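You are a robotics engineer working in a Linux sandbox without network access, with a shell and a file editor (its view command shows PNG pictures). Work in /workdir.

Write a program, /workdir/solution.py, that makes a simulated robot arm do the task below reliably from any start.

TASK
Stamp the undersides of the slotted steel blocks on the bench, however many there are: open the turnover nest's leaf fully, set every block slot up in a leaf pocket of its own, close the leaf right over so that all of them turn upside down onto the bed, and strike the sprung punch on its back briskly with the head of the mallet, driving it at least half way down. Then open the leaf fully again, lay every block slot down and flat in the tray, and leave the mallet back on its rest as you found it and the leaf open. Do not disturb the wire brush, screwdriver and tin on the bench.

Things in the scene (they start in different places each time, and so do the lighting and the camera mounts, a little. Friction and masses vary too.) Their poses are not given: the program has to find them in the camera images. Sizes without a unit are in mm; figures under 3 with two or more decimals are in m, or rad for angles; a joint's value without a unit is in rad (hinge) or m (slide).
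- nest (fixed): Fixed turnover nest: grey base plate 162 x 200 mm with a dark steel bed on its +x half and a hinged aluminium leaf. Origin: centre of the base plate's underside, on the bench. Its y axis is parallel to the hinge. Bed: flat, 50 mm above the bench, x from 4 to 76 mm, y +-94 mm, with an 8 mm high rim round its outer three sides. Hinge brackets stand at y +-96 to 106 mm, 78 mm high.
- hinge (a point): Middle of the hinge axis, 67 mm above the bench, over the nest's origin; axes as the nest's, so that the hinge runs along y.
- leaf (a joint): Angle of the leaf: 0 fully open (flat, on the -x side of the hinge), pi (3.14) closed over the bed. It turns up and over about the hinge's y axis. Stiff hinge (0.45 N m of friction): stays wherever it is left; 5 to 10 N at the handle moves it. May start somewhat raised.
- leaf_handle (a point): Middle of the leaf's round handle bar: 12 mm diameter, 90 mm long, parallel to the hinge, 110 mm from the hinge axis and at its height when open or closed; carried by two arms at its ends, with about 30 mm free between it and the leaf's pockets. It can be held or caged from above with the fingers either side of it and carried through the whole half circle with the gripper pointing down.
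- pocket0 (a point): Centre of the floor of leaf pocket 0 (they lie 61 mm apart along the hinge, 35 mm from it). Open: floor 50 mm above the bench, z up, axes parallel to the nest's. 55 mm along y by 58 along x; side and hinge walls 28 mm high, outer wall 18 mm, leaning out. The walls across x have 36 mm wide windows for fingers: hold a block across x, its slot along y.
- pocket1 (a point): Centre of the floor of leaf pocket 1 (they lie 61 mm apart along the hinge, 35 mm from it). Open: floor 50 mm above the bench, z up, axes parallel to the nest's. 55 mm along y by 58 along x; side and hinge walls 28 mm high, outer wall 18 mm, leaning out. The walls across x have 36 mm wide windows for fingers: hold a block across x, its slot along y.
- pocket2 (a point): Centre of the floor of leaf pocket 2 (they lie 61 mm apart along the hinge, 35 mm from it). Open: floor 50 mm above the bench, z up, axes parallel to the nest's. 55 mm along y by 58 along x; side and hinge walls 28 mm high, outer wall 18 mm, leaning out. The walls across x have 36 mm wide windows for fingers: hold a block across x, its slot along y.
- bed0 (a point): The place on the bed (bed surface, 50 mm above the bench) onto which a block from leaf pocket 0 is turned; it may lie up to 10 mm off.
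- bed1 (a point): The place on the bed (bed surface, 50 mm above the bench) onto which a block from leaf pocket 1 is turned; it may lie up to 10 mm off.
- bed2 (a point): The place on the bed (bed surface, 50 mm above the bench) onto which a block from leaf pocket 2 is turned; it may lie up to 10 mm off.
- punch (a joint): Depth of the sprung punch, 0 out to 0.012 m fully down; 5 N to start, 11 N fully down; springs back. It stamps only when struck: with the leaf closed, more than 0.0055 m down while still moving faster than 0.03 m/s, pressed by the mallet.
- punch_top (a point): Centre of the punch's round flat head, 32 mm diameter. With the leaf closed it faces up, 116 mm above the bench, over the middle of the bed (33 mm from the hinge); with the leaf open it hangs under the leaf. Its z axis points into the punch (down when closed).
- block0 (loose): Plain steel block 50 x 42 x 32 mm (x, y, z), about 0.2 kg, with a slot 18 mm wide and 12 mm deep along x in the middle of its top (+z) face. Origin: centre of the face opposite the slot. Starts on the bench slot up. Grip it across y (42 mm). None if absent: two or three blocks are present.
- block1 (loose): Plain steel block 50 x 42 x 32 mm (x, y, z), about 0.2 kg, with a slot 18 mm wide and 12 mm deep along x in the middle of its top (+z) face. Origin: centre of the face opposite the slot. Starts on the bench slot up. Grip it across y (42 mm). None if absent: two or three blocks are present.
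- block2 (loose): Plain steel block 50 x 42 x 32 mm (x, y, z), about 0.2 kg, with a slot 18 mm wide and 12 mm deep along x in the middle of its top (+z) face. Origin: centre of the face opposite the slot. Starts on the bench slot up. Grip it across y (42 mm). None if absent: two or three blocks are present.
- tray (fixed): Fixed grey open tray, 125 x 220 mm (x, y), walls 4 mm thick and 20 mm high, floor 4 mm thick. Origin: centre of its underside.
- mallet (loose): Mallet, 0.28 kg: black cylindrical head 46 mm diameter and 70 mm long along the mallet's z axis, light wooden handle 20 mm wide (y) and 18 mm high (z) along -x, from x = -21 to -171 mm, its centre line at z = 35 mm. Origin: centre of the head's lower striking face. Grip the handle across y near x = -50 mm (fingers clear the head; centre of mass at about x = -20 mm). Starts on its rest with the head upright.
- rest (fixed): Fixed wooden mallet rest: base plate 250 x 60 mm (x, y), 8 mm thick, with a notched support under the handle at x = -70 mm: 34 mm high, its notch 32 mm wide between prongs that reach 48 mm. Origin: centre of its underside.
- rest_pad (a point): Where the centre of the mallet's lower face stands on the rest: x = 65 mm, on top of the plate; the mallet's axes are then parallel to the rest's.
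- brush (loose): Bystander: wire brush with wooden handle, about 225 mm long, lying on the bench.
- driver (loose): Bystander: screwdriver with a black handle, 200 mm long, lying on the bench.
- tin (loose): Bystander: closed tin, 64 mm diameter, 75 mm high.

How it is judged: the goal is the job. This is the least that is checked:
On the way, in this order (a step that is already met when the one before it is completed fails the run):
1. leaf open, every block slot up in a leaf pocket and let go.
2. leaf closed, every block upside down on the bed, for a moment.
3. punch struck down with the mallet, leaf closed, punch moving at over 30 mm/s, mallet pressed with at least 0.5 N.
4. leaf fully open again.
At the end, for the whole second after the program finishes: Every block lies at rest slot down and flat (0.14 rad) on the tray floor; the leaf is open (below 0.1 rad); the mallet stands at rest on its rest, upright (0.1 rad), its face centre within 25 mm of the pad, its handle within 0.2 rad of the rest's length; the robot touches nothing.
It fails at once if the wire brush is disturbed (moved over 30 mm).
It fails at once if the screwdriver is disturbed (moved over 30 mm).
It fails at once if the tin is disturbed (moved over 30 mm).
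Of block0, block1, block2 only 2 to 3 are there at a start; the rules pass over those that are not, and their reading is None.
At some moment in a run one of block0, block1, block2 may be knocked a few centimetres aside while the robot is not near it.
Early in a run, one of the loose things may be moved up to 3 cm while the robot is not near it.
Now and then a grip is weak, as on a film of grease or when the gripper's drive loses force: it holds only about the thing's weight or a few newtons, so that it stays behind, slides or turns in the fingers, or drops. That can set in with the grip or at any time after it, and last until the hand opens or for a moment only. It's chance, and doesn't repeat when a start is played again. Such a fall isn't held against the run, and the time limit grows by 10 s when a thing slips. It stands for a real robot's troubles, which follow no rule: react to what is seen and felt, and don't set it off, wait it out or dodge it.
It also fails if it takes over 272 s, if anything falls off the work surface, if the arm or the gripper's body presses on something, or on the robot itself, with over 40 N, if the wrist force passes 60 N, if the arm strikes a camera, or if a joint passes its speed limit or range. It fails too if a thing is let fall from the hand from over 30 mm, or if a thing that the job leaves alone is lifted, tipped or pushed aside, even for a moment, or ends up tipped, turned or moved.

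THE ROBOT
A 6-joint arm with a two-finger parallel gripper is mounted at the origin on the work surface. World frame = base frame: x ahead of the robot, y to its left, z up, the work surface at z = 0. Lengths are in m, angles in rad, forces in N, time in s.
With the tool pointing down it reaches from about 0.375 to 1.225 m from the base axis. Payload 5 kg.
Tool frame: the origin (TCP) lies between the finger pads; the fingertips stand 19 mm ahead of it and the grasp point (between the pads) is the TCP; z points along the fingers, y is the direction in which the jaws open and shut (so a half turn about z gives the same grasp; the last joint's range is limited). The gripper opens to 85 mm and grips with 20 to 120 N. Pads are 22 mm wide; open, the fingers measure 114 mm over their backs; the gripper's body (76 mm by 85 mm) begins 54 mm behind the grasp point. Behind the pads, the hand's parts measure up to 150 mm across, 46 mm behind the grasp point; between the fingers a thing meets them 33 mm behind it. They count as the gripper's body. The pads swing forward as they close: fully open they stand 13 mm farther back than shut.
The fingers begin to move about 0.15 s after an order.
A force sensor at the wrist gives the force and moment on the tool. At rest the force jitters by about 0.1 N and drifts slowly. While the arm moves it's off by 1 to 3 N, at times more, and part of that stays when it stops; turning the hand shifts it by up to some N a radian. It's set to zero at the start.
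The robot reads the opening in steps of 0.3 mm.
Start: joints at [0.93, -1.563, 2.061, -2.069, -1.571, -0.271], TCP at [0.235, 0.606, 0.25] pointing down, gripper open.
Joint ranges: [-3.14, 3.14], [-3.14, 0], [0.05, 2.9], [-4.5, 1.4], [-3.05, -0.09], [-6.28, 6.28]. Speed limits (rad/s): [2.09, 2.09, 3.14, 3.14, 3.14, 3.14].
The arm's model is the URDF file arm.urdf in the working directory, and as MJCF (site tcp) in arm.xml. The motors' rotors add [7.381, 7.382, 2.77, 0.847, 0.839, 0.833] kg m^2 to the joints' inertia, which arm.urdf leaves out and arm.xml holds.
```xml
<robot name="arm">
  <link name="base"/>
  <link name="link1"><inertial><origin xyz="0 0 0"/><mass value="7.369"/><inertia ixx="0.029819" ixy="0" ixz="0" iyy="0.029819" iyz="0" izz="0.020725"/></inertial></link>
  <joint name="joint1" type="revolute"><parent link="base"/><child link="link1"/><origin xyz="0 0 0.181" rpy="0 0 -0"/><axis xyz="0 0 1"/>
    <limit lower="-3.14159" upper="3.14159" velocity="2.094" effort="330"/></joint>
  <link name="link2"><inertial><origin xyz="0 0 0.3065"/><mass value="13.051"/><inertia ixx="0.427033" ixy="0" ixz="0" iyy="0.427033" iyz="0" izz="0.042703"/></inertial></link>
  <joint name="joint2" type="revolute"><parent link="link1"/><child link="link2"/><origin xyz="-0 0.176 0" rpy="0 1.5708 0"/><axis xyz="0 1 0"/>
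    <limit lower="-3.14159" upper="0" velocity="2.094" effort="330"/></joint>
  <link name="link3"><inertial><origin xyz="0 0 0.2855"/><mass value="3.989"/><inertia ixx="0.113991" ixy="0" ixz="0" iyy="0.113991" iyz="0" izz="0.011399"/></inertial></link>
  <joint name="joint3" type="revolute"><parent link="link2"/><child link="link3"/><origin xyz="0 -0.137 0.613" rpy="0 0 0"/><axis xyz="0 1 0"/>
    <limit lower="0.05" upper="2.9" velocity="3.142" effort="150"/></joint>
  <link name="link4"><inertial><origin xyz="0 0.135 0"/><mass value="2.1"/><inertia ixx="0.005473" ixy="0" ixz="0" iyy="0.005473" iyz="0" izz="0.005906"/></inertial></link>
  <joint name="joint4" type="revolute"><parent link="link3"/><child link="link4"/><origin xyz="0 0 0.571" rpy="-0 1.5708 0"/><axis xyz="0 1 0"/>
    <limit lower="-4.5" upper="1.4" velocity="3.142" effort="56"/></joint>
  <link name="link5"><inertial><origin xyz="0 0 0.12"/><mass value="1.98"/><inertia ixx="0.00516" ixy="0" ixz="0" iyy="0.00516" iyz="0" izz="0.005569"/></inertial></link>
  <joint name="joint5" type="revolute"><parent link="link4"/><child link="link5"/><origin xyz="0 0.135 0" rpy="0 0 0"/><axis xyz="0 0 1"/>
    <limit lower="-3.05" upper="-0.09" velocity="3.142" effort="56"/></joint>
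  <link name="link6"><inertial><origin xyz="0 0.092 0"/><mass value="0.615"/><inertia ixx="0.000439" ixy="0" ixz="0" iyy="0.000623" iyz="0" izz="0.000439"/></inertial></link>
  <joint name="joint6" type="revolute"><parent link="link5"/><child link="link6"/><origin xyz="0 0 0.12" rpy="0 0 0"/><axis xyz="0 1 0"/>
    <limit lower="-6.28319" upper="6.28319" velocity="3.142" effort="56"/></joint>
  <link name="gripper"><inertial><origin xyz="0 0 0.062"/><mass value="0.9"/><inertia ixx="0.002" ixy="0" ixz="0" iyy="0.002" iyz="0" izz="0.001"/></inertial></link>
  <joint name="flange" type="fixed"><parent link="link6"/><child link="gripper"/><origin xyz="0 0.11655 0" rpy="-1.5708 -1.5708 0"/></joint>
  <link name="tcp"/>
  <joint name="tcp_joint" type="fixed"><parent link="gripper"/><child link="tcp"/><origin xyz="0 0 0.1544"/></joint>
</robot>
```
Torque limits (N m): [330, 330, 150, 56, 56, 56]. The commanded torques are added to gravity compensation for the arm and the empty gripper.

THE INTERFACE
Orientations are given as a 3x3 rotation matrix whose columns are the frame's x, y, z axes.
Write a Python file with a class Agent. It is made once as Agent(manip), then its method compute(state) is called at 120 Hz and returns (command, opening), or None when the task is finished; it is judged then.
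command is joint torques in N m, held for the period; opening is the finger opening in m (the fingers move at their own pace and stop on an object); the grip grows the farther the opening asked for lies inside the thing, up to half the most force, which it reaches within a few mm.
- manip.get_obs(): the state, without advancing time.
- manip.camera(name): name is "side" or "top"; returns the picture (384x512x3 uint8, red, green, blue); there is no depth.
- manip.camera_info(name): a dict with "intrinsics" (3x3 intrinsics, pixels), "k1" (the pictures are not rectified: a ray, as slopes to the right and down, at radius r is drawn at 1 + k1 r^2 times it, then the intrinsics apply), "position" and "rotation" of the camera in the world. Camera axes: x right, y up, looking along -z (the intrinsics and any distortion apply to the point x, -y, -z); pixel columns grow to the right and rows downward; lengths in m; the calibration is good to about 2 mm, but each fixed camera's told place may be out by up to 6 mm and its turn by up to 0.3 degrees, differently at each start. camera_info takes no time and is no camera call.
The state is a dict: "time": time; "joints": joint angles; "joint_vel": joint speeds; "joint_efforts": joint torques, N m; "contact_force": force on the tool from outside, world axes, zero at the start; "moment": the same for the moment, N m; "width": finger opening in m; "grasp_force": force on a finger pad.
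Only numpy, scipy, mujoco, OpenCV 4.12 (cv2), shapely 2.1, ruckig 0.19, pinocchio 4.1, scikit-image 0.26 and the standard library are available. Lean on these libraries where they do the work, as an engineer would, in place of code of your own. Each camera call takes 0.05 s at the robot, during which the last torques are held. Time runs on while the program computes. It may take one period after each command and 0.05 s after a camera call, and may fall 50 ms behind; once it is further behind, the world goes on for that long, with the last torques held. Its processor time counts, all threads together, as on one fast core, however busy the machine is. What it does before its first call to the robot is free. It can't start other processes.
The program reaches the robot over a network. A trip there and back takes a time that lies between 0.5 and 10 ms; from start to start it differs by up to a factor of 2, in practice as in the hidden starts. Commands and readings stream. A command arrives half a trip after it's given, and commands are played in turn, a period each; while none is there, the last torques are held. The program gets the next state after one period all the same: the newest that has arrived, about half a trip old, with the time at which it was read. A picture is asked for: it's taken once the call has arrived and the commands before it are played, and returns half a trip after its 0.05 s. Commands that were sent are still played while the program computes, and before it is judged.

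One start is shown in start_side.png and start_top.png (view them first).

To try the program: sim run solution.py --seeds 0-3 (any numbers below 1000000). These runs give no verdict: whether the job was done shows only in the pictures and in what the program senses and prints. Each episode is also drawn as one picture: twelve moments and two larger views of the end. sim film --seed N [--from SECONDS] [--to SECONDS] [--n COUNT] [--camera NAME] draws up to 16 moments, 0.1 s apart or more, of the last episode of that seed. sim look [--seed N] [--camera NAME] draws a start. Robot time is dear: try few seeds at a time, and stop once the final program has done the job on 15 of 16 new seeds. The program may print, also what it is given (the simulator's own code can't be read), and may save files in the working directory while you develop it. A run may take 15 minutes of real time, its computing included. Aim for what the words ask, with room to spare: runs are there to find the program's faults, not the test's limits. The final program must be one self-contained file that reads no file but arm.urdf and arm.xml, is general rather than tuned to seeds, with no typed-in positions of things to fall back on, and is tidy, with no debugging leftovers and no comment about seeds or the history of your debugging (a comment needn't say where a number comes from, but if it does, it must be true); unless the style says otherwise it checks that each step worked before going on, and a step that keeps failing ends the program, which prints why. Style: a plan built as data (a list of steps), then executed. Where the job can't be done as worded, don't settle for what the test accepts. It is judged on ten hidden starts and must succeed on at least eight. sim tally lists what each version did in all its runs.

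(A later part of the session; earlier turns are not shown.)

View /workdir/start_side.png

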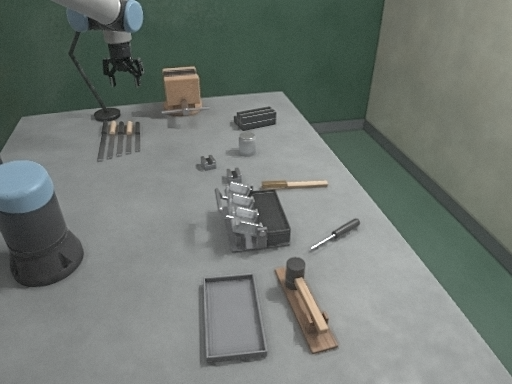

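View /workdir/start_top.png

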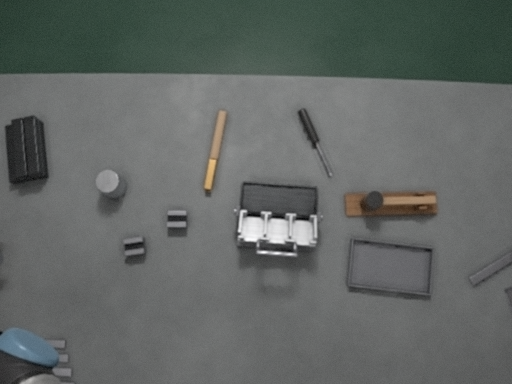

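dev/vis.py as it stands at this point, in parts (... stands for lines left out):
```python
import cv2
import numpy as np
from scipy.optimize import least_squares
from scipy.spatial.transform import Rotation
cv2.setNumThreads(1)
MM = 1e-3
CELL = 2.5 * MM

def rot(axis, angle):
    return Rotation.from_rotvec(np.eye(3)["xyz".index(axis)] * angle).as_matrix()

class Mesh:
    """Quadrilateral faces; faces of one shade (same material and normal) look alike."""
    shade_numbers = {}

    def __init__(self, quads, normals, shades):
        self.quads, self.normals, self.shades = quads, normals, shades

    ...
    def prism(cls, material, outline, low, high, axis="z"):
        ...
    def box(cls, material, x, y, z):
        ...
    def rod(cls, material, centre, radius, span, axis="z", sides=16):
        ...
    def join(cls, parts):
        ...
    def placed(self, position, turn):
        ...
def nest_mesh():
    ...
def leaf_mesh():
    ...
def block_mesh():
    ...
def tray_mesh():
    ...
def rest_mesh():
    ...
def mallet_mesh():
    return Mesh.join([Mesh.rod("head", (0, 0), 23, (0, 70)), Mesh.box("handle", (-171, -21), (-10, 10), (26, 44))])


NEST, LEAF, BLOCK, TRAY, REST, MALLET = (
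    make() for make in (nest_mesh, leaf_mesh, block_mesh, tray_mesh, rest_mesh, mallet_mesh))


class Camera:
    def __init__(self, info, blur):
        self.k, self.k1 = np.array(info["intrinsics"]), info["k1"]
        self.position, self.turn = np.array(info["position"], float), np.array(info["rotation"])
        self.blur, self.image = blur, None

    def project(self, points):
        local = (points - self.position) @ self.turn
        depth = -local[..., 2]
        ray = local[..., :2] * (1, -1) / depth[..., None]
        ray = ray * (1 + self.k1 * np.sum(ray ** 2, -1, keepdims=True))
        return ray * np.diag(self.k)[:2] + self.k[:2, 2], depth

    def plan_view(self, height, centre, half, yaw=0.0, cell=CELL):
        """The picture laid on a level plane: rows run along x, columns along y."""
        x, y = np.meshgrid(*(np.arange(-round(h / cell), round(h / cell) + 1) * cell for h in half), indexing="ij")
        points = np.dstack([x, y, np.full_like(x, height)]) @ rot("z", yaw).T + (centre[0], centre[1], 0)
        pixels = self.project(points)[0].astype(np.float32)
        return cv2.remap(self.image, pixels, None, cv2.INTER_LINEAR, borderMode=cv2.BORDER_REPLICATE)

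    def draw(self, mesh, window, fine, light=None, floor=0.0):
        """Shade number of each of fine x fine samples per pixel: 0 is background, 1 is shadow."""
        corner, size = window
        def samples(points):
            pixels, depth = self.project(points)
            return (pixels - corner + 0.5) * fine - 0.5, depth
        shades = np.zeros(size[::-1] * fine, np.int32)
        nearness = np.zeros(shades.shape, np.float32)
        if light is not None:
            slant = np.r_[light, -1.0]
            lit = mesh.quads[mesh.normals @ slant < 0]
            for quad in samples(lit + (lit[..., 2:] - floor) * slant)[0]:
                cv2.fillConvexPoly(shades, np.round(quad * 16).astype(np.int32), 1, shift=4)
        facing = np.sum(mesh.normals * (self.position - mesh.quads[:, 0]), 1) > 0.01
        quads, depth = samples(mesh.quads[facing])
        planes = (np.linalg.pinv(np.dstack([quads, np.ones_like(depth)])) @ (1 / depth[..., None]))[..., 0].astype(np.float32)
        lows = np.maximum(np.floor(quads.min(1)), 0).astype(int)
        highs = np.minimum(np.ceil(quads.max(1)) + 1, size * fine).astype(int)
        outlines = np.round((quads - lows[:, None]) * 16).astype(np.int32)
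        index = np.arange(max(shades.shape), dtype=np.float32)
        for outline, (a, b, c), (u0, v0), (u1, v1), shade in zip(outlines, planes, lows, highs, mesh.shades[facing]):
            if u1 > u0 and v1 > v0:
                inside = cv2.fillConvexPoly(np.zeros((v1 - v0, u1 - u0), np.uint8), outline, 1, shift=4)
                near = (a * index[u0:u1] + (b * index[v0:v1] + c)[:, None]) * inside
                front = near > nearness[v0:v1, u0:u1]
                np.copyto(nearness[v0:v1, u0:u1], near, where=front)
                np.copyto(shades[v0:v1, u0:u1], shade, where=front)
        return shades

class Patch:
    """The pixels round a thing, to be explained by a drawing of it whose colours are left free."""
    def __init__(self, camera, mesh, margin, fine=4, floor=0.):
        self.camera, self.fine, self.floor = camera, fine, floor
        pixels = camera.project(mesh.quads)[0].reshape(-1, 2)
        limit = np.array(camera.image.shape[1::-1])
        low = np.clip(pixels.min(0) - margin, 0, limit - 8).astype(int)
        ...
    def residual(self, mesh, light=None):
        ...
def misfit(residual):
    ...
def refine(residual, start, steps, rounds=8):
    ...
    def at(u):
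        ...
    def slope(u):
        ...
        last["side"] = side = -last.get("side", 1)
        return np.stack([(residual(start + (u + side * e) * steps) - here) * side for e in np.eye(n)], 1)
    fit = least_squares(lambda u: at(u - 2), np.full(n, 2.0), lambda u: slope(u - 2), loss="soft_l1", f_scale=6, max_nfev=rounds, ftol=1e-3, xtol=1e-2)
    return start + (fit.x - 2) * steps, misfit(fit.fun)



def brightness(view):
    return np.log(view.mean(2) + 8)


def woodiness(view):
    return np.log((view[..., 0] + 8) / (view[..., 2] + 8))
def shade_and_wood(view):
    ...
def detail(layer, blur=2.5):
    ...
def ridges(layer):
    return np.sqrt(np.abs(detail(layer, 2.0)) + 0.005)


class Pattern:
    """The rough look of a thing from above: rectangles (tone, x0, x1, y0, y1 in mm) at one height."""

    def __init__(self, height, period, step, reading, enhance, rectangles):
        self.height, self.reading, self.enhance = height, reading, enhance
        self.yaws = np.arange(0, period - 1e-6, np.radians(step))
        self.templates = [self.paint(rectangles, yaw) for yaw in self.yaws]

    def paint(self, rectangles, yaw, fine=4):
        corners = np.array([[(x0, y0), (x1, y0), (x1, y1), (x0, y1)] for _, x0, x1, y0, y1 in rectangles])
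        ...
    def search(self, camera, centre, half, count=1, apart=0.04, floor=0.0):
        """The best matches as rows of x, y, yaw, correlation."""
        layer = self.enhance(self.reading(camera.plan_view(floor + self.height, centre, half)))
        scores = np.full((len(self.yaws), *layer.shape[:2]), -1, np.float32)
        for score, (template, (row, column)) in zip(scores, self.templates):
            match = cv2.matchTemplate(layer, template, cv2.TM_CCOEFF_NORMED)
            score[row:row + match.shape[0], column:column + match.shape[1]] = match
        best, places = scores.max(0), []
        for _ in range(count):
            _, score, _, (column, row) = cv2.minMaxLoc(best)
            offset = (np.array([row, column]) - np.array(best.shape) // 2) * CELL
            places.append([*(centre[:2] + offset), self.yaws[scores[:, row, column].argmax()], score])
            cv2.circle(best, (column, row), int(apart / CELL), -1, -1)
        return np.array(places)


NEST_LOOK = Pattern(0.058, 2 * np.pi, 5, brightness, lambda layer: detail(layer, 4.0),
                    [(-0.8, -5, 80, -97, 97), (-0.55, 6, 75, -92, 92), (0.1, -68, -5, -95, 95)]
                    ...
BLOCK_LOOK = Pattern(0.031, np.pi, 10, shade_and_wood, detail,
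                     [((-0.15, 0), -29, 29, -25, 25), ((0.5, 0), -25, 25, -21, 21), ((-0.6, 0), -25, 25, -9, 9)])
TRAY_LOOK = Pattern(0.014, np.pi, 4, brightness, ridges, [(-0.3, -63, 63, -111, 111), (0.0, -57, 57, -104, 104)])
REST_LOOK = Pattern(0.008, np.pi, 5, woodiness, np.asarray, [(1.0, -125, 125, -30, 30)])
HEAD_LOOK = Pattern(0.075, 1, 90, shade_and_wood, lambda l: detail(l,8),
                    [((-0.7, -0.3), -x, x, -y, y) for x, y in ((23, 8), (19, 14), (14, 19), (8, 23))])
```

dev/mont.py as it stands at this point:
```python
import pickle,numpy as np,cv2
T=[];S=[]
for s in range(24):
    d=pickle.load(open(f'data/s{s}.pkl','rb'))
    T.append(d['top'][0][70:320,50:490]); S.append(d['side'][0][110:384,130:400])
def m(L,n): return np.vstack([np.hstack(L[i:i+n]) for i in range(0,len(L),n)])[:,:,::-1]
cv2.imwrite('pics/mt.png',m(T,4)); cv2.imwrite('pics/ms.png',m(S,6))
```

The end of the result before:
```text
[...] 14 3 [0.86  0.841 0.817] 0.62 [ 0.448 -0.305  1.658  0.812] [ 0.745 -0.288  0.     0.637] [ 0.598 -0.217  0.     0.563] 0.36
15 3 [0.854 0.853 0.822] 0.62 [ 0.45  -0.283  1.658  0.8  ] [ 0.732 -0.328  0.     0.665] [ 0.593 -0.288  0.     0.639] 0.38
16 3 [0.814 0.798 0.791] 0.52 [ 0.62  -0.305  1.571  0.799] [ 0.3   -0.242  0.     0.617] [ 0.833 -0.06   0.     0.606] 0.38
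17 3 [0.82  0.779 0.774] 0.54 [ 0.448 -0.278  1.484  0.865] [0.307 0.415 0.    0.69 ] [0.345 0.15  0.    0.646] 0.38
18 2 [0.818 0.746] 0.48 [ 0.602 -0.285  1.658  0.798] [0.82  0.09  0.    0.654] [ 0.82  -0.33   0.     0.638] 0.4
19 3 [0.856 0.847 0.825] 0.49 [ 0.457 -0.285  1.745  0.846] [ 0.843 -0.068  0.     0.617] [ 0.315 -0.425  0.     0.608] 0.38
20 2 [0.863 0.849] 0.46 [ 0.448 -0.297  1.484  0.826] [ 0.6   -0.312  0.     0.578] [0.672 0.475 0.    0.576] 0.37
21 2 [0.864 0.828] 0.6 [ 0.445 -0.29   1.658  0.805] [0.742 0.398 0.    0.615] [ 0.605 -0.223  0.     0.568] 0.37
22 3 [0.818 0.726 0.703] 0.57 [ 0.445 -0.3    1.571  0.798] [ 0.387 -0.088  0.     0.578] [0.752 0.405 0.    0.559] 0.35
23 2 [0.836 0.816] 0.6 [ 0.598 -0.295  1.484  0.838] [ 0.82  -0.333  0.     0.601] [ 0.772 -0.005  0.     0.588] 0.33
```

```bash
cd /workdir; python - <<'E'
s=open('dev/vis.py').read()
mesh=s[s.index('class Mesh'):s.index('class Camera')]
cam=s[s.index('class Camera'):s.index('class Patch')]
pat=s[s.index('def brightness'):s.index('HEAD_LOOK')]
pat=pat.replace("enhance, rectangles):\n        self.height, self.reading, self.enhance = height, reading, enhance","enhance, rectangles, method=cv2.TM_CCOEFF_NORMED):\n        self.height, self.reading, self.enhance, self.method = height, reading, enhance, method").replace("template, cv2.TM_CCOEFF_NORMED)","template, self.method)")
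pat+='''MALLET_LOOK = Pattern(0.06, 2 * np.pi, 5, shade_and_wood, lambda layer: detail(layer, 8.0),
                      [((0.4, 0.4), -171, -21, -10, 10)]
                      + [((-0.7, -0.4), -x, x, -y, y) for x, y in ((23, 8), (19, 14), (14, 19), (8, 23))], cv2.TM_CCOEFF)
'''
open('dev/a_head.py','w').write('''"""Stamps the undersides of the slotted blocks in the turnover nest and lays them in the tray.

Things are found by fitting drawings of them to the camera pictures, and the cameras are corrected by
touching the nest. The job is a list of steps (see make_plan). Each is a generator that yields once per
control period, checks its own result and raises StepFailed if it did not work.
"""
from collections import Counter, deque
from dataclasses import dataclass
from typing import Callable

import cv2
import mujoco
import numpy as np
import ruckig
from scipy.optimize import least_squares
from scipy.spatial.transform import Rotation
from shapely import Point, affinity, box as rectangle

cv2.setNumThreads(1)

MM = 1e-3
DT = 1 / 120
CELL = 2.5 * MM  # cell size of the plan views
UP = np.array([0.0, 0.0, 1.0])
QUARTER = np.pi / 2


class StepFailed(Exception):
    pass


def require(condition, reason):
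    if not condition:
        raise StepFailed(reason)


def rot(axis, angle):
    return Rotation.from_rotvec(np.eye(3)["xyz".index(axis)] * angle).as_matrix()


def wrap(angle, period=2 * np.pi):
    return (angle + period / 2) % period - period / 2


@dataclass
class Frame:
    """A level frame on the bench."""
    x: float
    y: float
    yaw: float

    def point(self, x=0.0, y=0.0, z=0.0):
        return self.along(x, y, z) + (self.x, self.y, 0.0)

    def along(self, x, y, z=0.0):
        return rot("z", self.yaw) @ (x, y, z)

    def local(self, point):
        return (point - self.point()) @ rot("z", self.yaw)

    def outline(self, x0, x1, y0, y1):
        turned = affinity.rotate(rectangle(x0, y0, x1, y1), self.yaw, (0, 0), use_radians=True)
        return affinity.translate(turned, self.x, self.y)


# ---------------------------------------------------------------- drawings of the things (sizes in mm)

'''+mesh+'''# ---------------------------------------------------------------- seeing

'''+cam+'\n'+pat+'\n\n')
E
cat > dev/b_fit.py <<'E'
class Patch:
    """The pixels round a thing, to be explained by a drawing of it whose colours are left free."""

    def __init__(self, camera, mesh, margin=7, fine=4, floor=0.0):
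        self.camera, self.fine, self.floor = camera, fine, floor
        pixels = camera.project(mesh.quads)[0].reshape(-1, 2)
        limit = np.array(camera.image.shape[1::-1])
        low = np.clip(pixels.min(0) - margin, 0, limit - 8).astype(int)
        high = np.clip(pixels.max(0) + margin + 1, low + 8, limit).astype(int)
        self.window = low, high - low
        w, h = high - low
        hull = cv2.convexHull(np.round(pixels - low).astype(np.int32))
        mask = cv2.fillConvexPoly(np.zeros((h, w), np.uint8), hull, 1)
        self.mask = cv2.polylines(mask, [hull], True, 1, 2 * margin).astype(bool)
        colours = camera.image[low[1]:high[1], low[0]:high[0]][self.mask]
        self.colours = colours - colours.mean(0)
        v, u = np.nonzero(self.mask)
        self.slopes = np.c_[u / w - 0.5, v / h - 0.5].astype(np.float32)
        self.pixel = np.kron(np.arange(h * w).reshape(h, w), np.ones((fine, fine), int))

    def residual(self, mesh, light=None):
        shades = self.camera.draw(mesh, self.window, self.fine, light, self.floor)
        used = np.flatnonzero(np.bincount(shades.ravel()))
        column = np.zeros(used[-1] + 1, int)
        column[used] = np.arange(len(used))
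        cover = np.bincount((self.pixel * len(used) + column[shades]).ravel(), minlength=self.mask.size * len(used))
        cover = cover.reshape(*self.mask.shape, -1).astype(np.float32) / self.fine ** 2
        cover = cv2.GaussianBlur(cover, (5, 5), self.camera.blur).reshape(cover.shape)[self.mask]
        basis = np.c_[cover, self.slopes * cover[:, :1]]
        gram = basis.T @ basis + 0.05 * np.eye(basis.shape[1], dtype=np.float32)
        return (basis @ np.linalg.solve(gram, basis.T @ self.colours) - self.colours).ravel()

    def unexplained(self, mesh, light=None):
        return self.residual(mesh, light).std() / self.colours.std()


def misfit(residual):
    return np.mean(np.sqrt(1 + (residual / 6) ** 2) - 1)


def refine(residual, start, steps, rounds=12):
    """Robust least squares. Drawings are discrete, so derivatives are taken over whole steps."""
    start, steps = np.array(start, float), np.array(steps)
    first = np.full(len(start), 2.0)
    latest, side = None, 1

    def value(u):
        nonlocal latest
        latest = residual(start + (u - first) * steps).astype(float)
        return latest

    def slope(u):
        nonlocal side
        side = -side
        return np.stack([(residual(start + (u - first + side * e) * steps) - latest) * side
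                         for e in np.eye(len(start))], 1)

    fit = least_squares(value, first, slope, loss="soft_l1", f_scale=6, max_nfev=rounds, ftol=1e-3, xtol=1e-2)
    return start + (fit.x - first) * steps, misfit(fit.fun)


def stand(mesh, pose, height=0.0):
    return mesh.placed((pose[0], pose[1], height), rot("z", pose[2]))


def nest_with_leaf(pose, angle):
    return stand(Mesh.join([NEST, LEAF.placed(HINGE_Z * UP, rot("y", angle))]), pose)


POSE_STEPS = [0.8 * MM, 0.8 * MM, 0.01]
LIGHT_STEPS = [0.07, 0.07]
LIGHTS = [(a, b) for a in np.arange(-0.9, 1, 0.3) for b in np.arange(-0.9, 1, 0.3)]


@dataclass
class Block:
    centre: np.ndarray
    yaw: float


class Scene:
    """What the cameras show."""
    CENTRE, HALF = np.array([0.6, 0.0]), (0.35, 0.6)  # the part of the bench that is searched

    def __init__(self, manip):
        self.manip = manip
        self.top = Camera(manip.camera_info("top"), blur=0.85)
        self.side = Camera(manip.camera_info("side"), blur=0.45)
        self.nest = self.tray = self.rest = self.light = self.leaf_angle = None

    def capture(self):
        self.top.image = np.mean([self.manip.camera("top") for _ in range(2)], 0, dtype=np.float32)
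        self.side.image = self.manip.camera("side").astype(np.float32)

    def find_nest(self):
        *pose, score = NEST_LOOK.search(self.top, self.CENTRE, self.HALF)[0]
        require(score > 0.3, "the nest is not to be seen")
        drawing = nest_with_leaf(pose, 0.35)
        above, beside = Patch(self.top, drawing, 8, 3), Patch(self.side, drawing, 12, 3)
        light = min(LIGHTS, key=lambda light: misfit(above.residual(drawing, light)))
        p, _ = refine(lambda p: above.residual(nest_with_leaf(p, p[3]), p[4:]), [*pose, 0.35, *light],
                      POSE_STEPS + [0.04] + LIGHT_STEPS)
        fits = [refine(lambda s: beside.residual(nest_with_leaf([s[0], s[1], p[2]], s[2]), p[4:]),
                       [p[0], p[1], angle], [1.5 * MM, 3 * MM, 0.04], 10) for angle in (0.1, 0.35, 0.6)]
        seen = min(fits, key=lambda fit: fit[1])[0]
        self.side.position[:2] += p[:2] - seen[:2]
        self.nest, self.light = Frame(*p[:3]), p[4:]
        self.find_leaf()
        above = Patch(self.top, nest_with_leaf(p, self.leaf_angle))
        pose, _ = refine(lambda p: above.residual(nest_with_leaf(p, self.leaf_angle), self.light), p[:3], POSE_STEPS)
        self.nest = Frame(*pose)

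    def find_leaf(self):
        pose = self.nest.x, self.nest.y, self.nest.yaw
        sweep = Mesh.join([nest_with_leaf(pose, angle) for angle in np.linspace(0, np.pi, 7)])
        patches = [Patch(camera, sweep, 4, 3) for camera in (self.top, self.side)]

        def cost(angle):
            drawing = nest_with_leaf(pose, angle)
            return sum(np.log(misfit(patch.residual(drawing, self.light))) for patch in patches)

        rough = min(np.linspace(0, np.pi, 40), key=cost)
        self.leaf_angle = min(np.clip(rough + np.linspace(-0.06, 0.06, 9), 0, np.pi), key=cost)

    def fit(self, mesh, pose, steps=POSE_STEPS):
        drawing = stand(mesh, pose)
        patch = Patch(self.top, drawing, 6)
        return refine(lambda p: patch.residual(stand(mesh, p), self.light), pose, steps)

    def find_tray(self):
        *pose, score = TRAY_LOOK.search(self.top, self.CENTRE, self.HALF)[0]
        require(score > 0.45, "the tray is not to be seen")
        self.tray = Frame(*self.fit(TRAY, pose)[0])

    def find_rest(self):
        *pose, score = REST_LOOK.search(self.top, self.CENTRE, self.HALF)[0]
        require(score > 0.6, "the mallet's rest is not to be seen")
        mallet = MALLET_LOOK.search(self.top, np.array(pose), (0.25, 0.25))[0]
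        pose[2] = mallet[2] + wrap(pose[2] - mallet[2], np.pi)
        patch = Patch(self.top, stand(REST, pose), 8)
        p, _ = refine(lambda p: patch.residual(Mesh.join([stand(REST, p), stand(MALLET, p[3:], PLATE_Z)]), self.light),
                      [*pose, *mallet[:3]], POSE_STEPS * 2)
        self.rest = Frame(*p[:3])

    def find_mallet(self):
        pose = MALLET_LOOK.search(self.top, self.rest.point(), (0.25, 0.25))[0, :3]
        rest = stand(REST, (self.rest.x, self.rest.y, self.rest.yaw))
        patch = Patch(self.top, stand(MALLET, pose, PLATE_Z))
        pose, _ = refine(lambda p: patch.residual(Mesh.join([rest, stand(MALLET, p, PLATE_Z)]), self.light),
                         pose, POSE_STEPS)
        return Frame(*pose)

    def correct(self, nest):
        """Takes over the nest's true pose and moves the cameras, and all they have seen, to agree."""
        shift = nest.point() - self.nest.point()
        for camera in (self.top, self.side):
            camera.position += shift
        for frame in (self.tray, self.rest):
            frame.x, frame.y = frame.point()[:2] + shift[:2]
        self.nest = nest

    def fit_block(self, pose, floor, mesh=BLOCK):
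        """The block that fits best near a pose, and the share of the picture it leaves unexplained."""
        height = floor + BLOCK_SIZE[2] / 2
        patch = Patch(self.top, stand(mesh, pose, height), 7 if floor < 0.01 else 3, 5, floor)
        p, _ = refine(lambda p: patch.residual(stand(mesh, p, height), p[3:]), [*pose[:3], *self.light],
                      [0.7 * MM, 0.7 * MM, 0.03] + LIGHT_STEPS, 14)
        return Block(np.r_[p[:2], height], p[2]), patch.unexplained(stand(mesh, p, height), p[3:])

    def fixtures(self):
        return [self.nest.outline(-0.12, 0.082, -0.108, 0.108), self.tray.outline(-0.063, 0.063, -0.11, 0.11),
                self.rest.outline(-0.125, 0.125, -0.03, 0.03)]

    def bench_blocks(self):
        """The blocks that stand slot up on the bench."""
        found = []
        for *pose, score in BLOCK_LOOK.search(self.top, self.CENTRE, self.HALF, 10):
            if score > 0.55 and min(f.distance(Point(pose[:2])) for f in self.fixtures()) > 0.012:
                block, doubt = self.fit_block(pose, 0.0)
                if doubt < 0.42:
                    found.append(block)
        return found

    def tone(self, x0, x1, y0, y1, height):
        """Mean brightness of a level rectangle over the nest."""
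        centre = self.nest.point((x0 + x1) / 2, (y0 + y1) / 2)
        return brightness(self.top.plan_view(height, centre, ((x1 - x0) / 2, (y1 - y0) / 2), self.nest.yaw, MM)).mean()

    def pocket_is_loaded(self, y):
        def contrast(x):
            slot, *lands = (self.tone(x + d - 0.003, x + d + 0.003, y - 0.015, y + 0.015, BED_Z + 0.03)
                            for d in (0, -0.015, 0.015))
            return min(lands) - slot

        return max(map(contrast, POCKET_X + np.arange(-0.012, 0.0121, 0.002))) > 0.25

    def bed_blocks(self):
        """The blocks that lie on the bed, by their row."""
        found = {}
        bare = np.median([self.tone(0.068, 0.073, y - 0.02, y + 0.02, BED_Z) for y in ROWS])
        for y in ROWS:
            spots = [(x, y + dy) for x in np.arange(0.025, 0.056, 0.003) for dy in (-0.004, 0, 0.004)]
            tones = [self.tone(x - 0.021, x + 0.021, v - 0.025, v + 0.025, BED_Z + 0.032) for x, v in spots]
            if max(tones) > bare + 0.3:
                pose = [*self.nest.point(*spots[np.argmax(tones)])[:2], self.nest.yaw + QUARTER]
                found[y] = self.fit_block(pose, BED_Z, BLOCK.placed(0, rot("x", np.pi)))[0]
        return found


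E
cat > dev/c_arm.py <<'E'
# ---------------------------------------------------------------- moving

def pointing_down(yaw):
    return rot("z", yaw) @ np.diag([1.0, -1.0, -1.0])


class Arm:
    """Computed-torque control along a reference pose. The gains are low enough to yield in contact."""
    STIFFNESS, DAMPING = 170.0, 21.0
    VISCOUS = np.array([4.8, 2.8, 1.5, 0.5, 0.5, 0.5])  # measured joint damping, N m s
    COLLISION = 30.0

    def __init__(self, model, state):
        self.model, self.data = model, mujoco.MjData(model)
        self.opening = 0.085
        self.push = np.zeros(3)  # force added at the TCP
        self.held = None  # width of the thing in the hand
        self.coasting = False
        self.forces = deque(maxlen=12)
        self.sense(state)
        self.resume()

    def kinematics(self, joints):
        self.data.qpos[:] = joints
        mujoco.mj_kinematics(self.model, self.data)
        mujoco.mj_comPos(self.model, self.data)
        jacobian = np.zeros((6, 6))
        mujoco.mj_jacSite(self.model, self.data, jacobian[:3], jacobian[3:], 0)
        return self.data.site_xpos[0].copy(), self.data.site_xmat[0].reshape(3, 3).copy(), jacobian

    def sense(self, state):
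        self.time, self.width = state["time"], state["width"]
        self.joints, self.speeds = np.array(state["joints"]), np.array(state["joint_vel"])
        self.tcp, self.attitude, self.jacobian = self.kinematics(self.joints)
        self.forces.append(np.array(state["contact_force"]))
        self.force = np.mean(list(self.forces)[-3:], 0)

    def resume(self):
        """Takes the present pose as the reference."""
        self.goal, self.turn = self.tcp.copy(), self.attitude.copy()
        self.reference = deque([self.joints] * 5, maxlen=5)
        self.coasting = False

    def torque(self):
        if self.coasting:
            return np.zeros(6)
        q = self.reference[-1]
        for _ in range(2):
            position, turn, jacobian = self.kinematics(q)
            twist = np.r_[self.goal - position, 0.5 * np.cross(turn.T, self.turn.T).sum(0)]
            q = q + np.linalg.solve(jacobian, twist)
        self.reference.append(q)
        # The feedback follows the feed-forward by two periods, which is about the loop's delay.
        r = self.reference
        speed = (r[2] - r[0]) / (2 * DT)
        wanted = (r[4] - 2 * r[3] + r[2]) / DT ** 2
        wanted += self.STIFFNESS * (r[1] - self.joints) + self.DAMPING * (speed - self.speeds)
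        self.kinematics(self.joints)
        self.data.qvel[:], self.data.qacc[:] = speed, wanted
        mujoco.mj_comVel(self.model, self.data)
        torque = np.zeros(6)
        mujoco.mj_rne(self.model, self.data, 1, torque)
        return torque + self.model.dof_armature * wanted + self.VISCOUS * speed + self.jacobian[:3].T @ self.push

    def wait(self, seconds):
        for _ in range(round(seconds / DT)):
            yield

    def lost_hold(self):
        return self.held is not None and self.width < self.held - 5 * MM

    def follow(self, path, length, speed, acceleration=1.5, until=None):
        """Runs the reference along path(share). Returns where the TCP was if until() stopped it."""
        if length < 1e-5:
            return None
        planner, now, then = ruckig.Ruckig(1, DT), ruckig.InputParameter(1), ruckig.OutputParameter(1)
        now.target_position, now.max_velocity = [length], [speed]
        now.max_acceleration, now.max_jerk = [acceleration], [10 * acceleration]
        stopped = trouble = None
        running = True
        while running:
            running = planner.update(now, then) == ruckig.Result.Working
            then.pass_to_input(now)
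            path(then.new_position[0] / length)
            yield
            if stopped is None:
                if np.linalg.norm(self.force) > self.COLLISION:
                    trouble = "the hand ran into something"
                elif self.lost_hold():
                    trouble = "the thing slipped out of the hand"
                if trouble or (until and until()):
                    stopped = self.tcp.copy()
                    now.control_interface = ruckig.ControlInterface.Velocity
                    now.max_acceleration, now.max_jerk = [3.0], [80.0]
        require(trouble is None, trouble)
        return stopped

    def move(self, goal, turn=None, speed=0.5, acceleration=1.5, until=None):
        """Goes straight to a pose; on long ways it swings round the base instead."""
        start, first, goal = self.goal.copy(), self.turn.copy(), np.array(goal)
        spin = np.zeros(3) if turn is None else Rotation.from_matrix(turn @ first.T).as_rotvec()
        distance = np.linalg.norm(goal - start)
        ends = [np.array([np.hypot(*p[:2]), np.arctan2(p[1], p[0]), p[2]]) for p in (start, goal)]

        def path(share):
            if distance > 0.45:
                radius, bearing, height = ends[0] + share * (ends[1] - ends[0])
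                self.goal = np.array([radius * np.cos(bearing), radius * np.sin(bearing), height])
            else:
                self.goal = start + share * (goal - start)
            self.turn = Rotation.from_rotvec(share * spin).as_matrix() @ first

        return (yield from self.follow(path, max(distance, 0.3 * np.linalg.norm(spin)), speed, acceleration, until))

    def to_height(self, height, **options):
        return (yield from self.move(np.r_[self.goal[:2], height], **options))

    def heading(self, yaw):
        """The hand pointing down at this yaw or the opposite one, whichever keeps the wrist mid-range."""
        return pointing_down(wrap(yaw - np.pi / 2 - 0.3, np.pi) + np.pi / 2 + 0.3)

    def travel(self, goal, turn, height, speed=0.55):
        """Goes over to a pose, no lower than a height."""
        if self.goal[2] < height - MM:
            yield from self.to_height(height)
        yield from self.move(np.r_[goal[:2], max(height, goal[2])], turn, speed)
        yield from self.move(goal)

    def feel(self, way, threshold=3.0, speed=0.02):
        """Moves slowly along a vector. Returns where it met resistance, or None."""
        yield from self.wait(0.15)
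        rest, direction = np.mean(self.forces, 0), way / np.linalg.norm(way)
        return (yield from self.move(self.goal + way, speed=speed, acceleration=0.5,
                                     until=lambda: (rest - self.force) @ direction > threshold))

    def fingers(self, opening):
        """Orders an opening and waits until the fingers have stopped."""
        self.opening = opening
        yield from self.wait(0.2)
        widths = deque(maxlen=12)
        for _ in range(180):
            widths.append(self.width)
            if len(widths) == widths.maxlen and np.ptp(widths) < 0.4 * MM:
                break
            yield

    def grip(self, width, weight=0.0):
        yield from self.fingers(max(width - 12 * MM, 0.0))
        require(abs(self.width - width) < 3 * MM, f"the fingers closed to {self.width / MM:.0f} mm, not {width / MM:.0f}")
        self.held, self.push = width, weight * UP

    def release(self, opening):
        self.held, self.push = None, np.zeros(3)
        yield from self.fingers(opening)


E
cat > dev/d_job.py <<'E'
# ---------------------------------------------------------------- the job

class Job:
    """The actions that the plan's steps call."""

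    def __init__(self, arm, scene):
        self.arm, self.scene = arm, scene
        self.lookout = arm.tcp.copy(), arm.attitude.copy()  # the start pose is clear of both cameras' views
        self.count = 0
        self.fresh = False

    def look(self):
        """Takes pictures from the lookout. The arm coasts at rest, so that there is time to study them."""
        arm = self.arm
        if np.linalg.norm(arm.goal - self.lookout[0]) > 0.02:
            yield from arm.travel(*self.lookout, CLEAR_Z, speed=0.7)
        yield from arm.wait(0.3)
        arm.coasting = True
        yield from arm.wait(0.03)
        self.scene.capture()

    def wake(self):
        yield from self.arm.wait(0.05)
        self.arm.resume()

    def survey(self):
        scene = self.scene
        yield from self.look()
        scene.find_nest()
        scene.find_tray()
        scene.find_rest()
        self.count = len(scene.bench_blocks())
        yield from self.wake()
        require(1 <= self.count <= len(ROWS), f"{self.count} blocks are seen on the bench")

    def touch_nest(self):
        """Finds the bed's rim with the closed fingertips and corrects the cameras by it."""
        arm, nest = self.arm, self.scene.nest
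        arm.opening = 0.0
        level = BED_Z + TIP + 3 * MM
        sides, ends = [], []
        yield from arm.travel(nest.point(0.045, 0.066, level + 0.015), arm.heading(nest.yaw), CLEAR_Z)
        floor = yield from arm.feel(-0.025 * UP)
        require(floor is not None and abs(floor[2] - BED_Z - TIP) < 4 * MM, "the bed is not where it was seen")
        print('bed z',floor[2])
        for sign in (1, -1):
            spot = nest.point(0.045, 0.066 * sign, floor[2] + 3 * MM)
            if sign < 0:
                yield from arm.move(nest.point(0.045, 0.0, spot[2]) , speed=0.25) if 0 else arm.move(spot, speed=0.25)
            for way, touches in ((nest.along(0, 0.04 * sign), sides), (nest.along(0.04, 0), ends)):
                yield from arm.move(spot)
                touch = yield from arm.feel(way, 2.5)
                require(touch is not None, "the bed's rim is not where it was seen")
                touches.append(nest.local(touch + TIP * (arm.attitude[:, 2] + UP)))
            yield from arm.move(spot)
        slope = (ends[0][0] - ends[1][0]) / (ends[0][1] - ends[1][1])
        middle = np.mean(sides, 0)
        x = ends[0][0] + slope * (middle[1] - ends[0][1]) + PAD_WIDTH / 2 - RIM_X
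        y = middle[1] + slope * (middle[0] - x)
        print('touch',np.round(sides,4).tolist(),np.round(ends,4).tolist(),'corr',np.round([x,y,-slope],4))
        require(abs(slope) < 0.04 and np.hypot(x, y) < 0.02, "touch and sight disagree about the nest")
        self.scene.correct(Frame(*nest.point(x, y)[:2], nest.yaw - np.arctan(slope)))

    def handle(self, angle):
        return self.scene.nest.point(-HANDLE_RADIUS * np.cos(angle), 0, HINGE_Z + HANDLE_RADIUS * np.sin(angle))

    def turn_leaf(self, target):
        """Carries the leaf over by its handle, then presses it home, which also shows that it is there."""
        arm, scene = self.arm, self.scene
        if scene.leaf_angle is None:
            yield from self.look()
            scene.find_leaf()
            yield from self.wake()
        start, scene.leaf_angle = scene.leaf_angle, None
        turn = arm.heading(scene.nest.yaw + QUARTER)
        above = 4 * MM * UP
        if abs(target - start) > 0.2:
            arm.opening = 0.03
            yield from arm.travel(self.handle(start) + above + 0.03 * UP, turn, CLEAR_Z)
            touch = yield from arm.feel(-0.03 * UP, 5.0, 0.04)
            require(touch is None, "the fingers did not pass the leaf's handle")
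            yield from arm.grip(BAR)
            print('bar',np.round(scene.nest.local(arm.tcp)-scene.nest.local(arm.goal),4),arm.width,arm.force)
            load = 0.0

            def path(share):
                nonlocal load
                angle = start + share * (target - start)
                tangent = scene.nest.along(np.sin(angle), 0, np.cos(angle))
                arm.goal = self.handle(angle) + above
                load = np.clip(load + 3000 * DT * (arm.expected() - arm.tcp) @ tangent, -18, 18)
                arm.push = load * tangent

            yield from arm.follow(path, abs(target - start) * HANDLE_RADIUS, 0.09, 0.25)
            yield from arm.release(0.03)
            yield from arm.move(arm.goal + 0.035 * UP)
        home = self.handle(target) + (BAR / 2 + TIP) * UP
        arm.opening = 0.0
        yield from arm.travel(home + 0.025 * UP, turn, home[2] + 0.025 if arm.goal[2]<0.13 and abs(target - start) > 0.2 else CLEAR_Z)
        yield from arm.fingers(0.0)
        touch = yield from arm.feel(-0.04 * UP, 13.0, 0.025)
        print('press',None if touch is None else touch[2]-home[2])
        require(touch is not None and abs(touch[2] - home[2]) < 3 * MM, "the leaf is not at its stop")
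        yield from arm.to_height(home[2] + 0.01)
        scene.leaf_angle = target

    def pick_block(self, block):
        arm = self.arm
        grasp = block.centre + (GRIP_Z - BLOCK_SIZE[2] / 2) * UP
        arm.opening = 0.06
        yield from arm.travel(grasp + 0.03 * UP, arm.heading(block.yaw), CLEAR_Z)
        touch = yield from arm.feel(-0.03 * UP, 4.0, 0.04)
        require(touch is None, "the fingers did not pass the block")
        yield from arm.grip(BLOCK_SIZE[1], BLOCK_WEIGHT)
        print('grip',arm.width,np.round(arm.tcp-arm.goal,4))

    def load_pocket(self, number):
        """Sets one more block into a pocket, unless that many are in them already."""
        arm, scene = self.arm, self.scene
        yield from self.look()
        free = [y for y in ROWS if not scene.pocket_is_loaded(y)]
        blocks = scene.bench_blocks()
        yield from self.wake()
        print('free',free,'blocks',[(b.centre.round(4),round(b.yaw,2)) for b in blocks])
        if len(ROWS) - len(free) >= number:
            return
        require(blocks, "no block is to be seen on the bench")
        yield from self.pick_block(blocks[0])
        seat = scene.nest.point(POCKET_X, free[0], BED_Z + GRIP_Z)
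        for offset in (0, 3, -3, 6, -6):
            over = seat + scene.nest.along(0, offset * MM, 0.036)
            yield from arm.travel(over, arm.heading(scene.nest.yaw + QUARTER), over[2] + (0.01 if offset == 0 else 0), 0.35)
            touch = yield from arm.feel(-0.042 * UP, 4.5, 0.025)
            print('insert',offset,None if touch is None else np.round(scene.nest.local(touch)-scene.nest.local(seat),4))
            if touch is None or touch[2] < seat[2] + 0.012:
                break
        else:
            raise StepFailed("the block does not go into the pocket")
        yield from arm.release(0.056)
        yield from arm.move(arm.goal + 0.04 * UP, speed=0.15)

    def check_pockets(self):
        yield from self.look()
        loaded = sum(map(self.scene.pocket_is_loaded, ROWS))
        yield from self.wake()
        require(loaded == self.count, f"{loaded} of {self.count} blocks are in the pockets")

    def take_mallet(self):
        arm = self.arm
        yield from self.look()
        mallet = self.scene.find_mallet()
        yield from self.wake()
        print('mallet',self.scene.rest.local(mallet.point()).round(4),wrap(mallet.yaw-self.scene.rest.yaw))
        grasp = mallet.point(-MALLET_GRIP, 0, PLATE_Z + HANDLE_Z)
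        arm.opening = 0.05
        yield from arm.travel(grasp + 0.035 * UP, arm.heading(mallet.yaw), CLEAR_Z)
        touch = yield from arm.feel(-0.035 * UP, 4.0, 0.04)
        require(touch is None, "the fingers did not pass the mallet's handle")
        yield from arm.grip(HANDLE_WIDTH, MALLET_WEIGHT)
        print('grip',arm.width,np.round(arm.tcp-arm.goal,4))
        self.to_face = arm.attitude.T @ mallet.along(MALLET_GRIP, 0, -HANDLE_Z)

    def strike(self):
        arm = self.arm
        ready = self.scene.nest.point(*PUNCH) - arm.turn @ self.to_face
        yield from arm.travel(ready + 0.012 * UP, arm.turn, ready[2] + 0.025, 0.35)
        touch = yield from arm.feel(-0.02 * UP, 2.5, 0.015)
        print('punch',None if touch is None else touch[2]-ready[2])
        require(touch is not None and abs(touch[2] - ready[2]) < 4 * MM, "the mallet does not meet the punch")
        yield from arm.to_height(touch[2] + 0.03)
        yield from arm.wait(0.2)
        rest, trace = np.mean(arm.forces, 0)[2], []

        def record():
            trace.append((touch[2] - arm.tcp[2], -arm.jacobian[2] @ arm.speeds, arm.force[2] - rest))

        yield from arm.to_height(touch[2] - 0.011, speed=0.2, acceleration=4.0, until=record)
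        yield from arm.to_height(touch[2] + 0.01, speed=0.2, acceleration=2.0, until=record)
        print(np.round([t for t in trace if t[0]>-.002],4).tolist())
        again = yield from arm.feel(-0.02 * UP, 2.5, 0.015)
        print('again',None if again is None else again[2]-touch[2])
        yield from arm.to_height(touch[2] + 0.025)

    def return_mallet(self):
        arm, rest = self.arm, self.scene.rest
        turn = arm.heading(rest.yaw)
        seat = rest.point(PAD_X, 0, PLATE_Z) - turn @ self.to_face
        yield from arm.travel(seat + 0.025 * UP, turn, arm.goal[2], 0.35)
        touch = yield from arm.feel(-0.032 * UP, 5.0, 0.025)
        print('rest',None if touch is None else touch[2]-seat[2])
        yield from arm.release(0.05)
        yield from arm.move(arm.goal + 0.05 * UP, speed=0.2)

    def unload(self, number):
        arm, scene = self.arm, self.scene
        yield from self.look()
        blocks = scene.bed_blocks()
        yield from self.wake()
        print('bed',[(scene.nest.local(b.centre).round(4),round(wrap(b.yaw-scene.nest.yaw-QUARTER),3)) for b in blocks.values()])
        require(blocks, "no block is to be seen on the bed")
        yield from self.pick_block(next(iter(blocks.values())))
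        seat = scene.tray.point(0, (number - 2) * 0.068, TRAY_Z + GRIP_Z)
        yield from arm.travel(seat + 0.012 * UP, arm.heading(scene.tray.yaw + QUARTER), 0.135, 0.35)
        touch = yield from arm.feel(-0.02 * UP, 4.5, 0.025)
        print('tray',None if touch is None else touch[2]-seat[2])
        yield from arm.release(0.056)
        yield from arm.move(arm.goal + 0.04 * UP, speed=0.15)

    def check_end(self):
        yield from self.look()
        mallet = self.scene.find_mallet()
        print('mallet',self.scene.rest.local(mallet.point()).round(4),wrap(mallet.yaw-self.scene.rest.yaw))
        yield from self.wake()

    def back_off(self):
        arm = self.arm
        if arm.coasting:
            yield from self.wake()
        if arm.lost_hold():
            arm.held, arm.push = None, np.zeros(3)
        if arm.held is not None:
            yield from arm.feel(-0.15 * UP, 5.0, 0.03)
        arm.resume()
        yield from arm.release(arm.width + 0.014)
        yield from arm.to_height(max(arm.goal[2], CLEAR_Z))


@dataclass
class Step:
    name: str
    action: Callable
    arguments: tuple = ()
    retry_from: str = ""  # the step to go back to after a failure, if not this one


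def make_plan(count):
    blocks = range(1, count + 1)
    return [
        Step("touch the nest", Job.touch_nest),
        Step("open the leaf", Job.turn_leaf, (0.0,)),
        *[Step(f"load block {n}", Job.load_pocket, (n,)) for n in blocks],
        Step("check the pockets", Job.check_pockets, retry_from="load block 1"),
        Step("close the leaf", Job.turn_leaf, (np.pi,)),
        Step("take the mallet", Job.take_mallet),
        Step("strike the punch", Job.strike, retry_from="take the mallet"),
        Step("put the mallet back", Job.return_mallet),
        Step("open the leaf again", Job.turn_leaf, (0.0,)),
        *[Step(f"unload block {n}", Job.unload, (n,)) for n in blocks],
        Step("check the result", Job.check_end),
    ]


def execute(job, plan, tries=4):
    """Runs the steps in turn. Returns whether all of them worked."""
    names, failures, index = [step.name for step in plan], Counter(), 0
    while index < len(plan):
        step = plan[index]
        try:
            yield from step.action(job, *step.arguments)
            print(f"{job.arm.time:5.1f} s  {step.name}: done")
            index += 1
        except StepFailed as reason:
            failures[step.name] += 1
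            print(f"{job.arm.time:5.1f} s  {step.name}: {reason}")
            yield from job.back_off()
            if failures[step.name] == tries:
                print(f"Giving up: '{step.name}' failed {tries} times, last because {reason}.")
                return False
            index = names.index(step.retry_from or step.name)
    return True


class Agent:
    def __init__(self, manip):
        self.model = mujoco.MjModel.from_xml_path("arm.xml")
        self.model.opt.gravity[:] = 0  # the robot compensates gravity itself
        self.manip, self.arm, self.program = manip, None, None

    def run(self):
        job = Job(self.arm, Scene(self.manip))
        if (yield from execute(job, [Step("survey the bench", Job.survey)])):
            if (yield from execute(job, make_plan(job.count))):
                print(f"Finished: {job.count} blocks stamped and laid in the tray.")

    def compute(self, state):
        if self.arm is None:
            self.arm = Arm(self.model, state)
            self.program = self.run()
        self.arm.sense(state)
        try:
            next(self.program)
        except StopIteration:
            return None
        return self.arm.torque(), self.arm.opening
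E
python - <<'E'
s=open('dev/a_head.py').read()
s=s.replace('''QUARTER = np.pi / 2
''','''QUARTER = np.pi / 2

# Sizes of the things, in their own frames.
BLOCK_SIZE, BLOCK_WEIGHT = np.array([0.050, 0.042, 0.032]), 2.0
BED_Z, RIM_X, HINGE_Z = 0.050, 0.076, 0.067
POCKET_X, ROWS = -0.035, (-0.061, 0.0, 0.061)
HANDLE_RADIUS, BAR = 0.110, 0.012
PUNCH = (0.033, 0.0, 0.116)
TRAY_Z = 0.004
PAD_X, PLATE_Z = 0.065, 0.008
HANDLE_Z, HANDLE_WIDTH, MALLET_WEIGHT = 0.035, 0.020, 2.75
TIP, PAD_WIDTH = 0.019, 0.022

GRIP_Z = 0.027  # TCP above a block's underside: the fingertips just clear the bed's rim
MALLET_GRIP = 0.046  # TCP behind the axis of the mallet's head
CLEAR_Z = 0.18  # TCP height at which the empty hand passes over everything
''')
open('dev/a_head.py','w').write(s)
s=open('dev/c_arm.py').read()
s=s.replace('''    def wait(self''','''    def expected(self):
        """Where the feedback wants the TCP to be now."""
        return self.kinematics(self.reference[2])[0]

    def wait(self''')
open('dev/c_arm.py','w').write(s)
E
cat > dev/wrap.py <<'E'

import pickle, time as _t
_Base=Agent
class Agent(_Base):
    def __init__(s,m):
        super().__init__(m); s.log=[]; s.pics=[]; s.fn='/workdir/data/run_%d'%(_t.time()*1000)
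        cap=Scene.capture
        def c(sc):
            cap(sc)
            pickle.dump(dict(t=s.arm.time,top=sc.top.image.astype(np.float16),side=sc.side.image.astype(np.uint8),info={n:m.camera_info(n) for n in('top','side')},pos=(sc.top.position,sc.side.position),
               fr=[None if f is None else (f.x,f.y,f.yaw) for f in (sc.nest,sc.tray,sc.rest)],light=sc.light),open(s.fn+'.pic','ab'))
        Scene.capture=c
    def compute(s,st):
        r=super().compute(st); a=s.arm
        s.log.append(np.r_[st['time'],a.tcp,a.goal,st['contact_force'],st['moment'],st['width'],st['grasp_force'],a.opening,a.push,a.joints])
        if len(s.log)>=30 or r is None:
            with open(s.fn+'.log','ab') as f: f.write(np.array(s.log).tobytes())
            s.log=[]
        return r
E
cat > dev/run.sh <<'E'
#!/bin/bash
cd /workdir; cat dev/a_head.py dev/b_fit.py dev/c_arm.py dev/d_job.py > solution.py; cat solution.py dev/wrap.py > dev/try.py
for s in "$@"; do rm -f data/run_*; sim run dev/try.py --seeds $s | tee data/r$s.txt; mv data/run_*.log data/r$s.log; mv data/run_*.pic data/r$s.pic; done
E
chmod +x dev/run.sh; cat dev/a_head.py dev/b_fit.py dev/c_arm.py dev/d_job.py > solution.py
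cat > dev/ts.py <<'E'
import sys,pickle,time; sys.path.insert(0,'.')
from solution import *
from multiprocessing import Pool
np.set_printoptions(precision=4,suppress=True,linewidth=200)
class M:
    def __init__(s,d): s.d=d; s.i=0
    def camera_info(s,n): return s.d[n+'_info']
    def camera(s,n): s.i+=1; return s.d[n][s.i%4]
def one(s):
    sc=Scene(M(pickle.load(open(f'data/s{s}.pkl','rb')))); sc.capture(); t=time.process_time(); p0=sc.side.position.copy()
    sc.find_nest(); t1=time.process_time()-t; sc.find_tray(); sc.find_rest(); b=sc.bench_blocks(); m=sc.find_mallet()
    return f'{s} {sc.nest.point()[:2]} {wrap(sc.nest.yaw):.3f} leaf {sc.leaf_angle:.2f} side {(sc.side.position-p0)[:2]} L {sc.light} tray {sc.tray.point()[:2]} n={len(b)} mallet {sc.rest.local(m.point())[:2]} {wrap(m.yaw-sc.rest.yaw):.3f} {t1:.1f} {time.process_time()-t:.1f}'
if __name__=='__main__':
  with Pool(4) as p: print('\n'.join(p.map(one,range(24))))
  m=mujoco.MjModel.from_xml_path('arm.xml'); a=Arm(m,pickle.load(open('data/s0.pkl','rb'))['st']); print(a.attitude)
E
OMP_NUM_THREADS=1 python dev/ts.py
```

```text
0 [0.5848 0.0064] -0.197 leaf 0.48 side [0.0052 0.0012] L [ 0.4284 -0.8498] tray [ 0.6008 -0.3159] n=2 mallet [ 0.0626 -0.0002] 0.002 2.4 3.7
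1 [0.5713 0.0513] 0.180 leaf 0.24 side [-0.0053  0.0156] L [ 0.8259 -0.6281] tray [ 0.4539 -0.2738] n=3 mallet [0.0654 0.0018] 0.031 2.0 3.4
2 [0.5753 0.0071] -0.164 leaf 0.34 side [ 0.0019 -0.0044] L [-0.3941 -1.005 ] tray [ 0.6122 -0.3054] n=2 mallet [ 0.0621 -0.0079] -0.086 1.9 3.1
3 [0.5631 0.0004] 0.023 leaf 0.04 side [-0.0005  0.0023] L [-0.5842 -0.9029] tray [ 0.5971 -0.2923] n=3 mallet [ 0.0647 -0.0013] -0.008 1.8 3.1
4 [0.5846 0.0184] -0.176 leaf 0.39 side [-0.0036  0.0024] L [0.7714 0.1482] tray [ 0.4468 -0.2886] n=2 mallet [ 0.0631 -0.0023] -0.012 2.1 3.3
5 [0.5865 0.0357] -0.089 leaf 0.03 side [-0.0003 -0.0012] L [ 0.2994 -1.0335] tray [ 0.6015 -0.2932] n=3 mallet [0.0625 0.0002] 0.006 1.9 3.2
6 [0.5755 0.0071] -0.053 leaf 0.61 side [-0.0034 -0.0027] L [ 0.8228 -0.061 ] tray [ 0.6228 -0.3048] n=3 mallet [0.0653 0.0003] -0.035 2.2 3.4
7 [0.58   0.0381] -0.105 leaf 0.18 side [ 0.0032 -0.003 ] L [-0.9524 -0.3334] tray [ 0.6105 -0.3049] n=3 mallet [ 0.0646 -0.0017] 0.012 1.8 2.9
8 [0.5752 0.0157] 0.074 leaf 0.18 side [0.0018 0.0069] L [0.7187 0.8269] tray [ 0.6203 -0.2893] n=2 mallet [0.0647 0.0023] -0.015 2.0 3.3
9 [0.595  0.0079] 0.105 leaf 0.43 side [ 0.0025 -0.0016] L [ 0.3987 -0.6772] tray [ 0.4597 -0.2781] n=3 mallet [0.0597 0.    ] -0.009 1.9 3.2
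10 [0.5906 0.0011] -0.146 leaf 0.35 side [ 0.     -0.0075] L [0.2633 0.8606] tray [ 0.4482 -0.2948] n=1 mallet [0.0654 0.0001] -0.027 1.8 3.0
11 [0.5573 0.0177] -0.190 leaf 0.12 side [-0.0005  0.0017] L [0.9025 0.5885] tray [ 0.4423 -0.2887] n=3 mallet [ 0.0658 -0.0009] -0.024 1.7 3.0
12 [0.568  0.0449] -0.130 leaf 0.18 side [ 0.0057 -0.0014] L [-0.2079  0.9148] tray [ 0.4328 -0.2737] n=3 mallet [0.0645 0.0003] -0.002 2.0 3.4
13 [0.5942 0.0401] -0.096 leaf 0.05 side [0.0077 0.0017] L [-0.0238 -0.698 ] tray [ 0.4502 -0.2877] n=3 mallet [ 0.0625 -0.0016] -0.026 2.1 3.3
14 [0.5854 0.0148] 0.144 leaf 0.36 side [0.0004 0.007 ] L [-0.6685  0.3823] tray [ 0.6057 -0.2744] n=3 mallet [0.0668 0.0003] 0.015 1.7 2.9
15 [0.5825 0.0377] -0.178 leaf 0.34 side [0.0018 0.0047] L [-0.3918  0.5854] tray [ 0.6069 -0.2787] n=3 mallet [ 0.063  -0.0111] -0.051 1.7 3.0
16 [0.5753 0.0092] -0.072 leaf 0.36 side [-0.0048 -0.0024] L [0.1827 0.7534] tray [ 0.4309 -0.3014] n=3 mallet [0.0658 0.002 ] 0.001 1.9 3.2
17 [0.5817 0.0054] -0.055 leaf 0.13 side [-0.0038  0.0067] L [ 0.364  -0.6425] tray [ 0.6013 -0.2992] n=3 mallet [0.0638 0.0013] -0.007 2.1 3.3
18 [0.572 0.032] -0.167 leaf 0.59 side [-0.0008 -0.0074] L [ 0.9242 -0.0251] tray [ 0.4631 -0.2982] n=2 mallet [ 0.0641 -0.0015] -0.051 1.8 3.0
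19 [0.5778 0.0469] -0.173 leaf 0.13 side [0.0017 0.0021] L [-0.0244  0.6976] tray [ 0.6035 -0.297 ] n=3 mallet [ 0.096  -0.0026] 1.450 1.6 3.0
20 [0.5671 0.0109] 0.003 leaf 0.26 side [-0.0017  0.0024] L [0.5646 0.4447] tray [ 0.6176 -0.2934] n=2 mallet [ 0.0672 -0.0007] 0.003 1.8 3.0
21 [0.5912 0.0294] -0.168 leaf 0.37 side [0.009  0.0125] L [-0.6931 -0.3761] tray [ 0.6118 -0.2888] n=2 mallet [ 0.0641 -0.0012] -0.047 1.9 3.1
22 [ 0.57   -0.0005] 0.055 leaf 0.29 side [-0.0004 -0.0028] L [-0.7815 -0.6543] tray [ 0.602  -0.3122] n=3 mallet [0.065 0.   ] 0.000 1.8 3.0
23 [0.5828 0.0208] -0.161 leaf 0.37 side [0.0062 0.0001] L [-0.6426  0.3453] tray [ 0.4451 -0.3094] n=2 mallet [0.0648 0.0001] 0.004 2.0 3.3
[[ 0.3614  0.9324 -0.0009]
 [ 0.9324 -0.3614 -0.0012]
 [-0.0014 -0.0004 -1.    ]]
```

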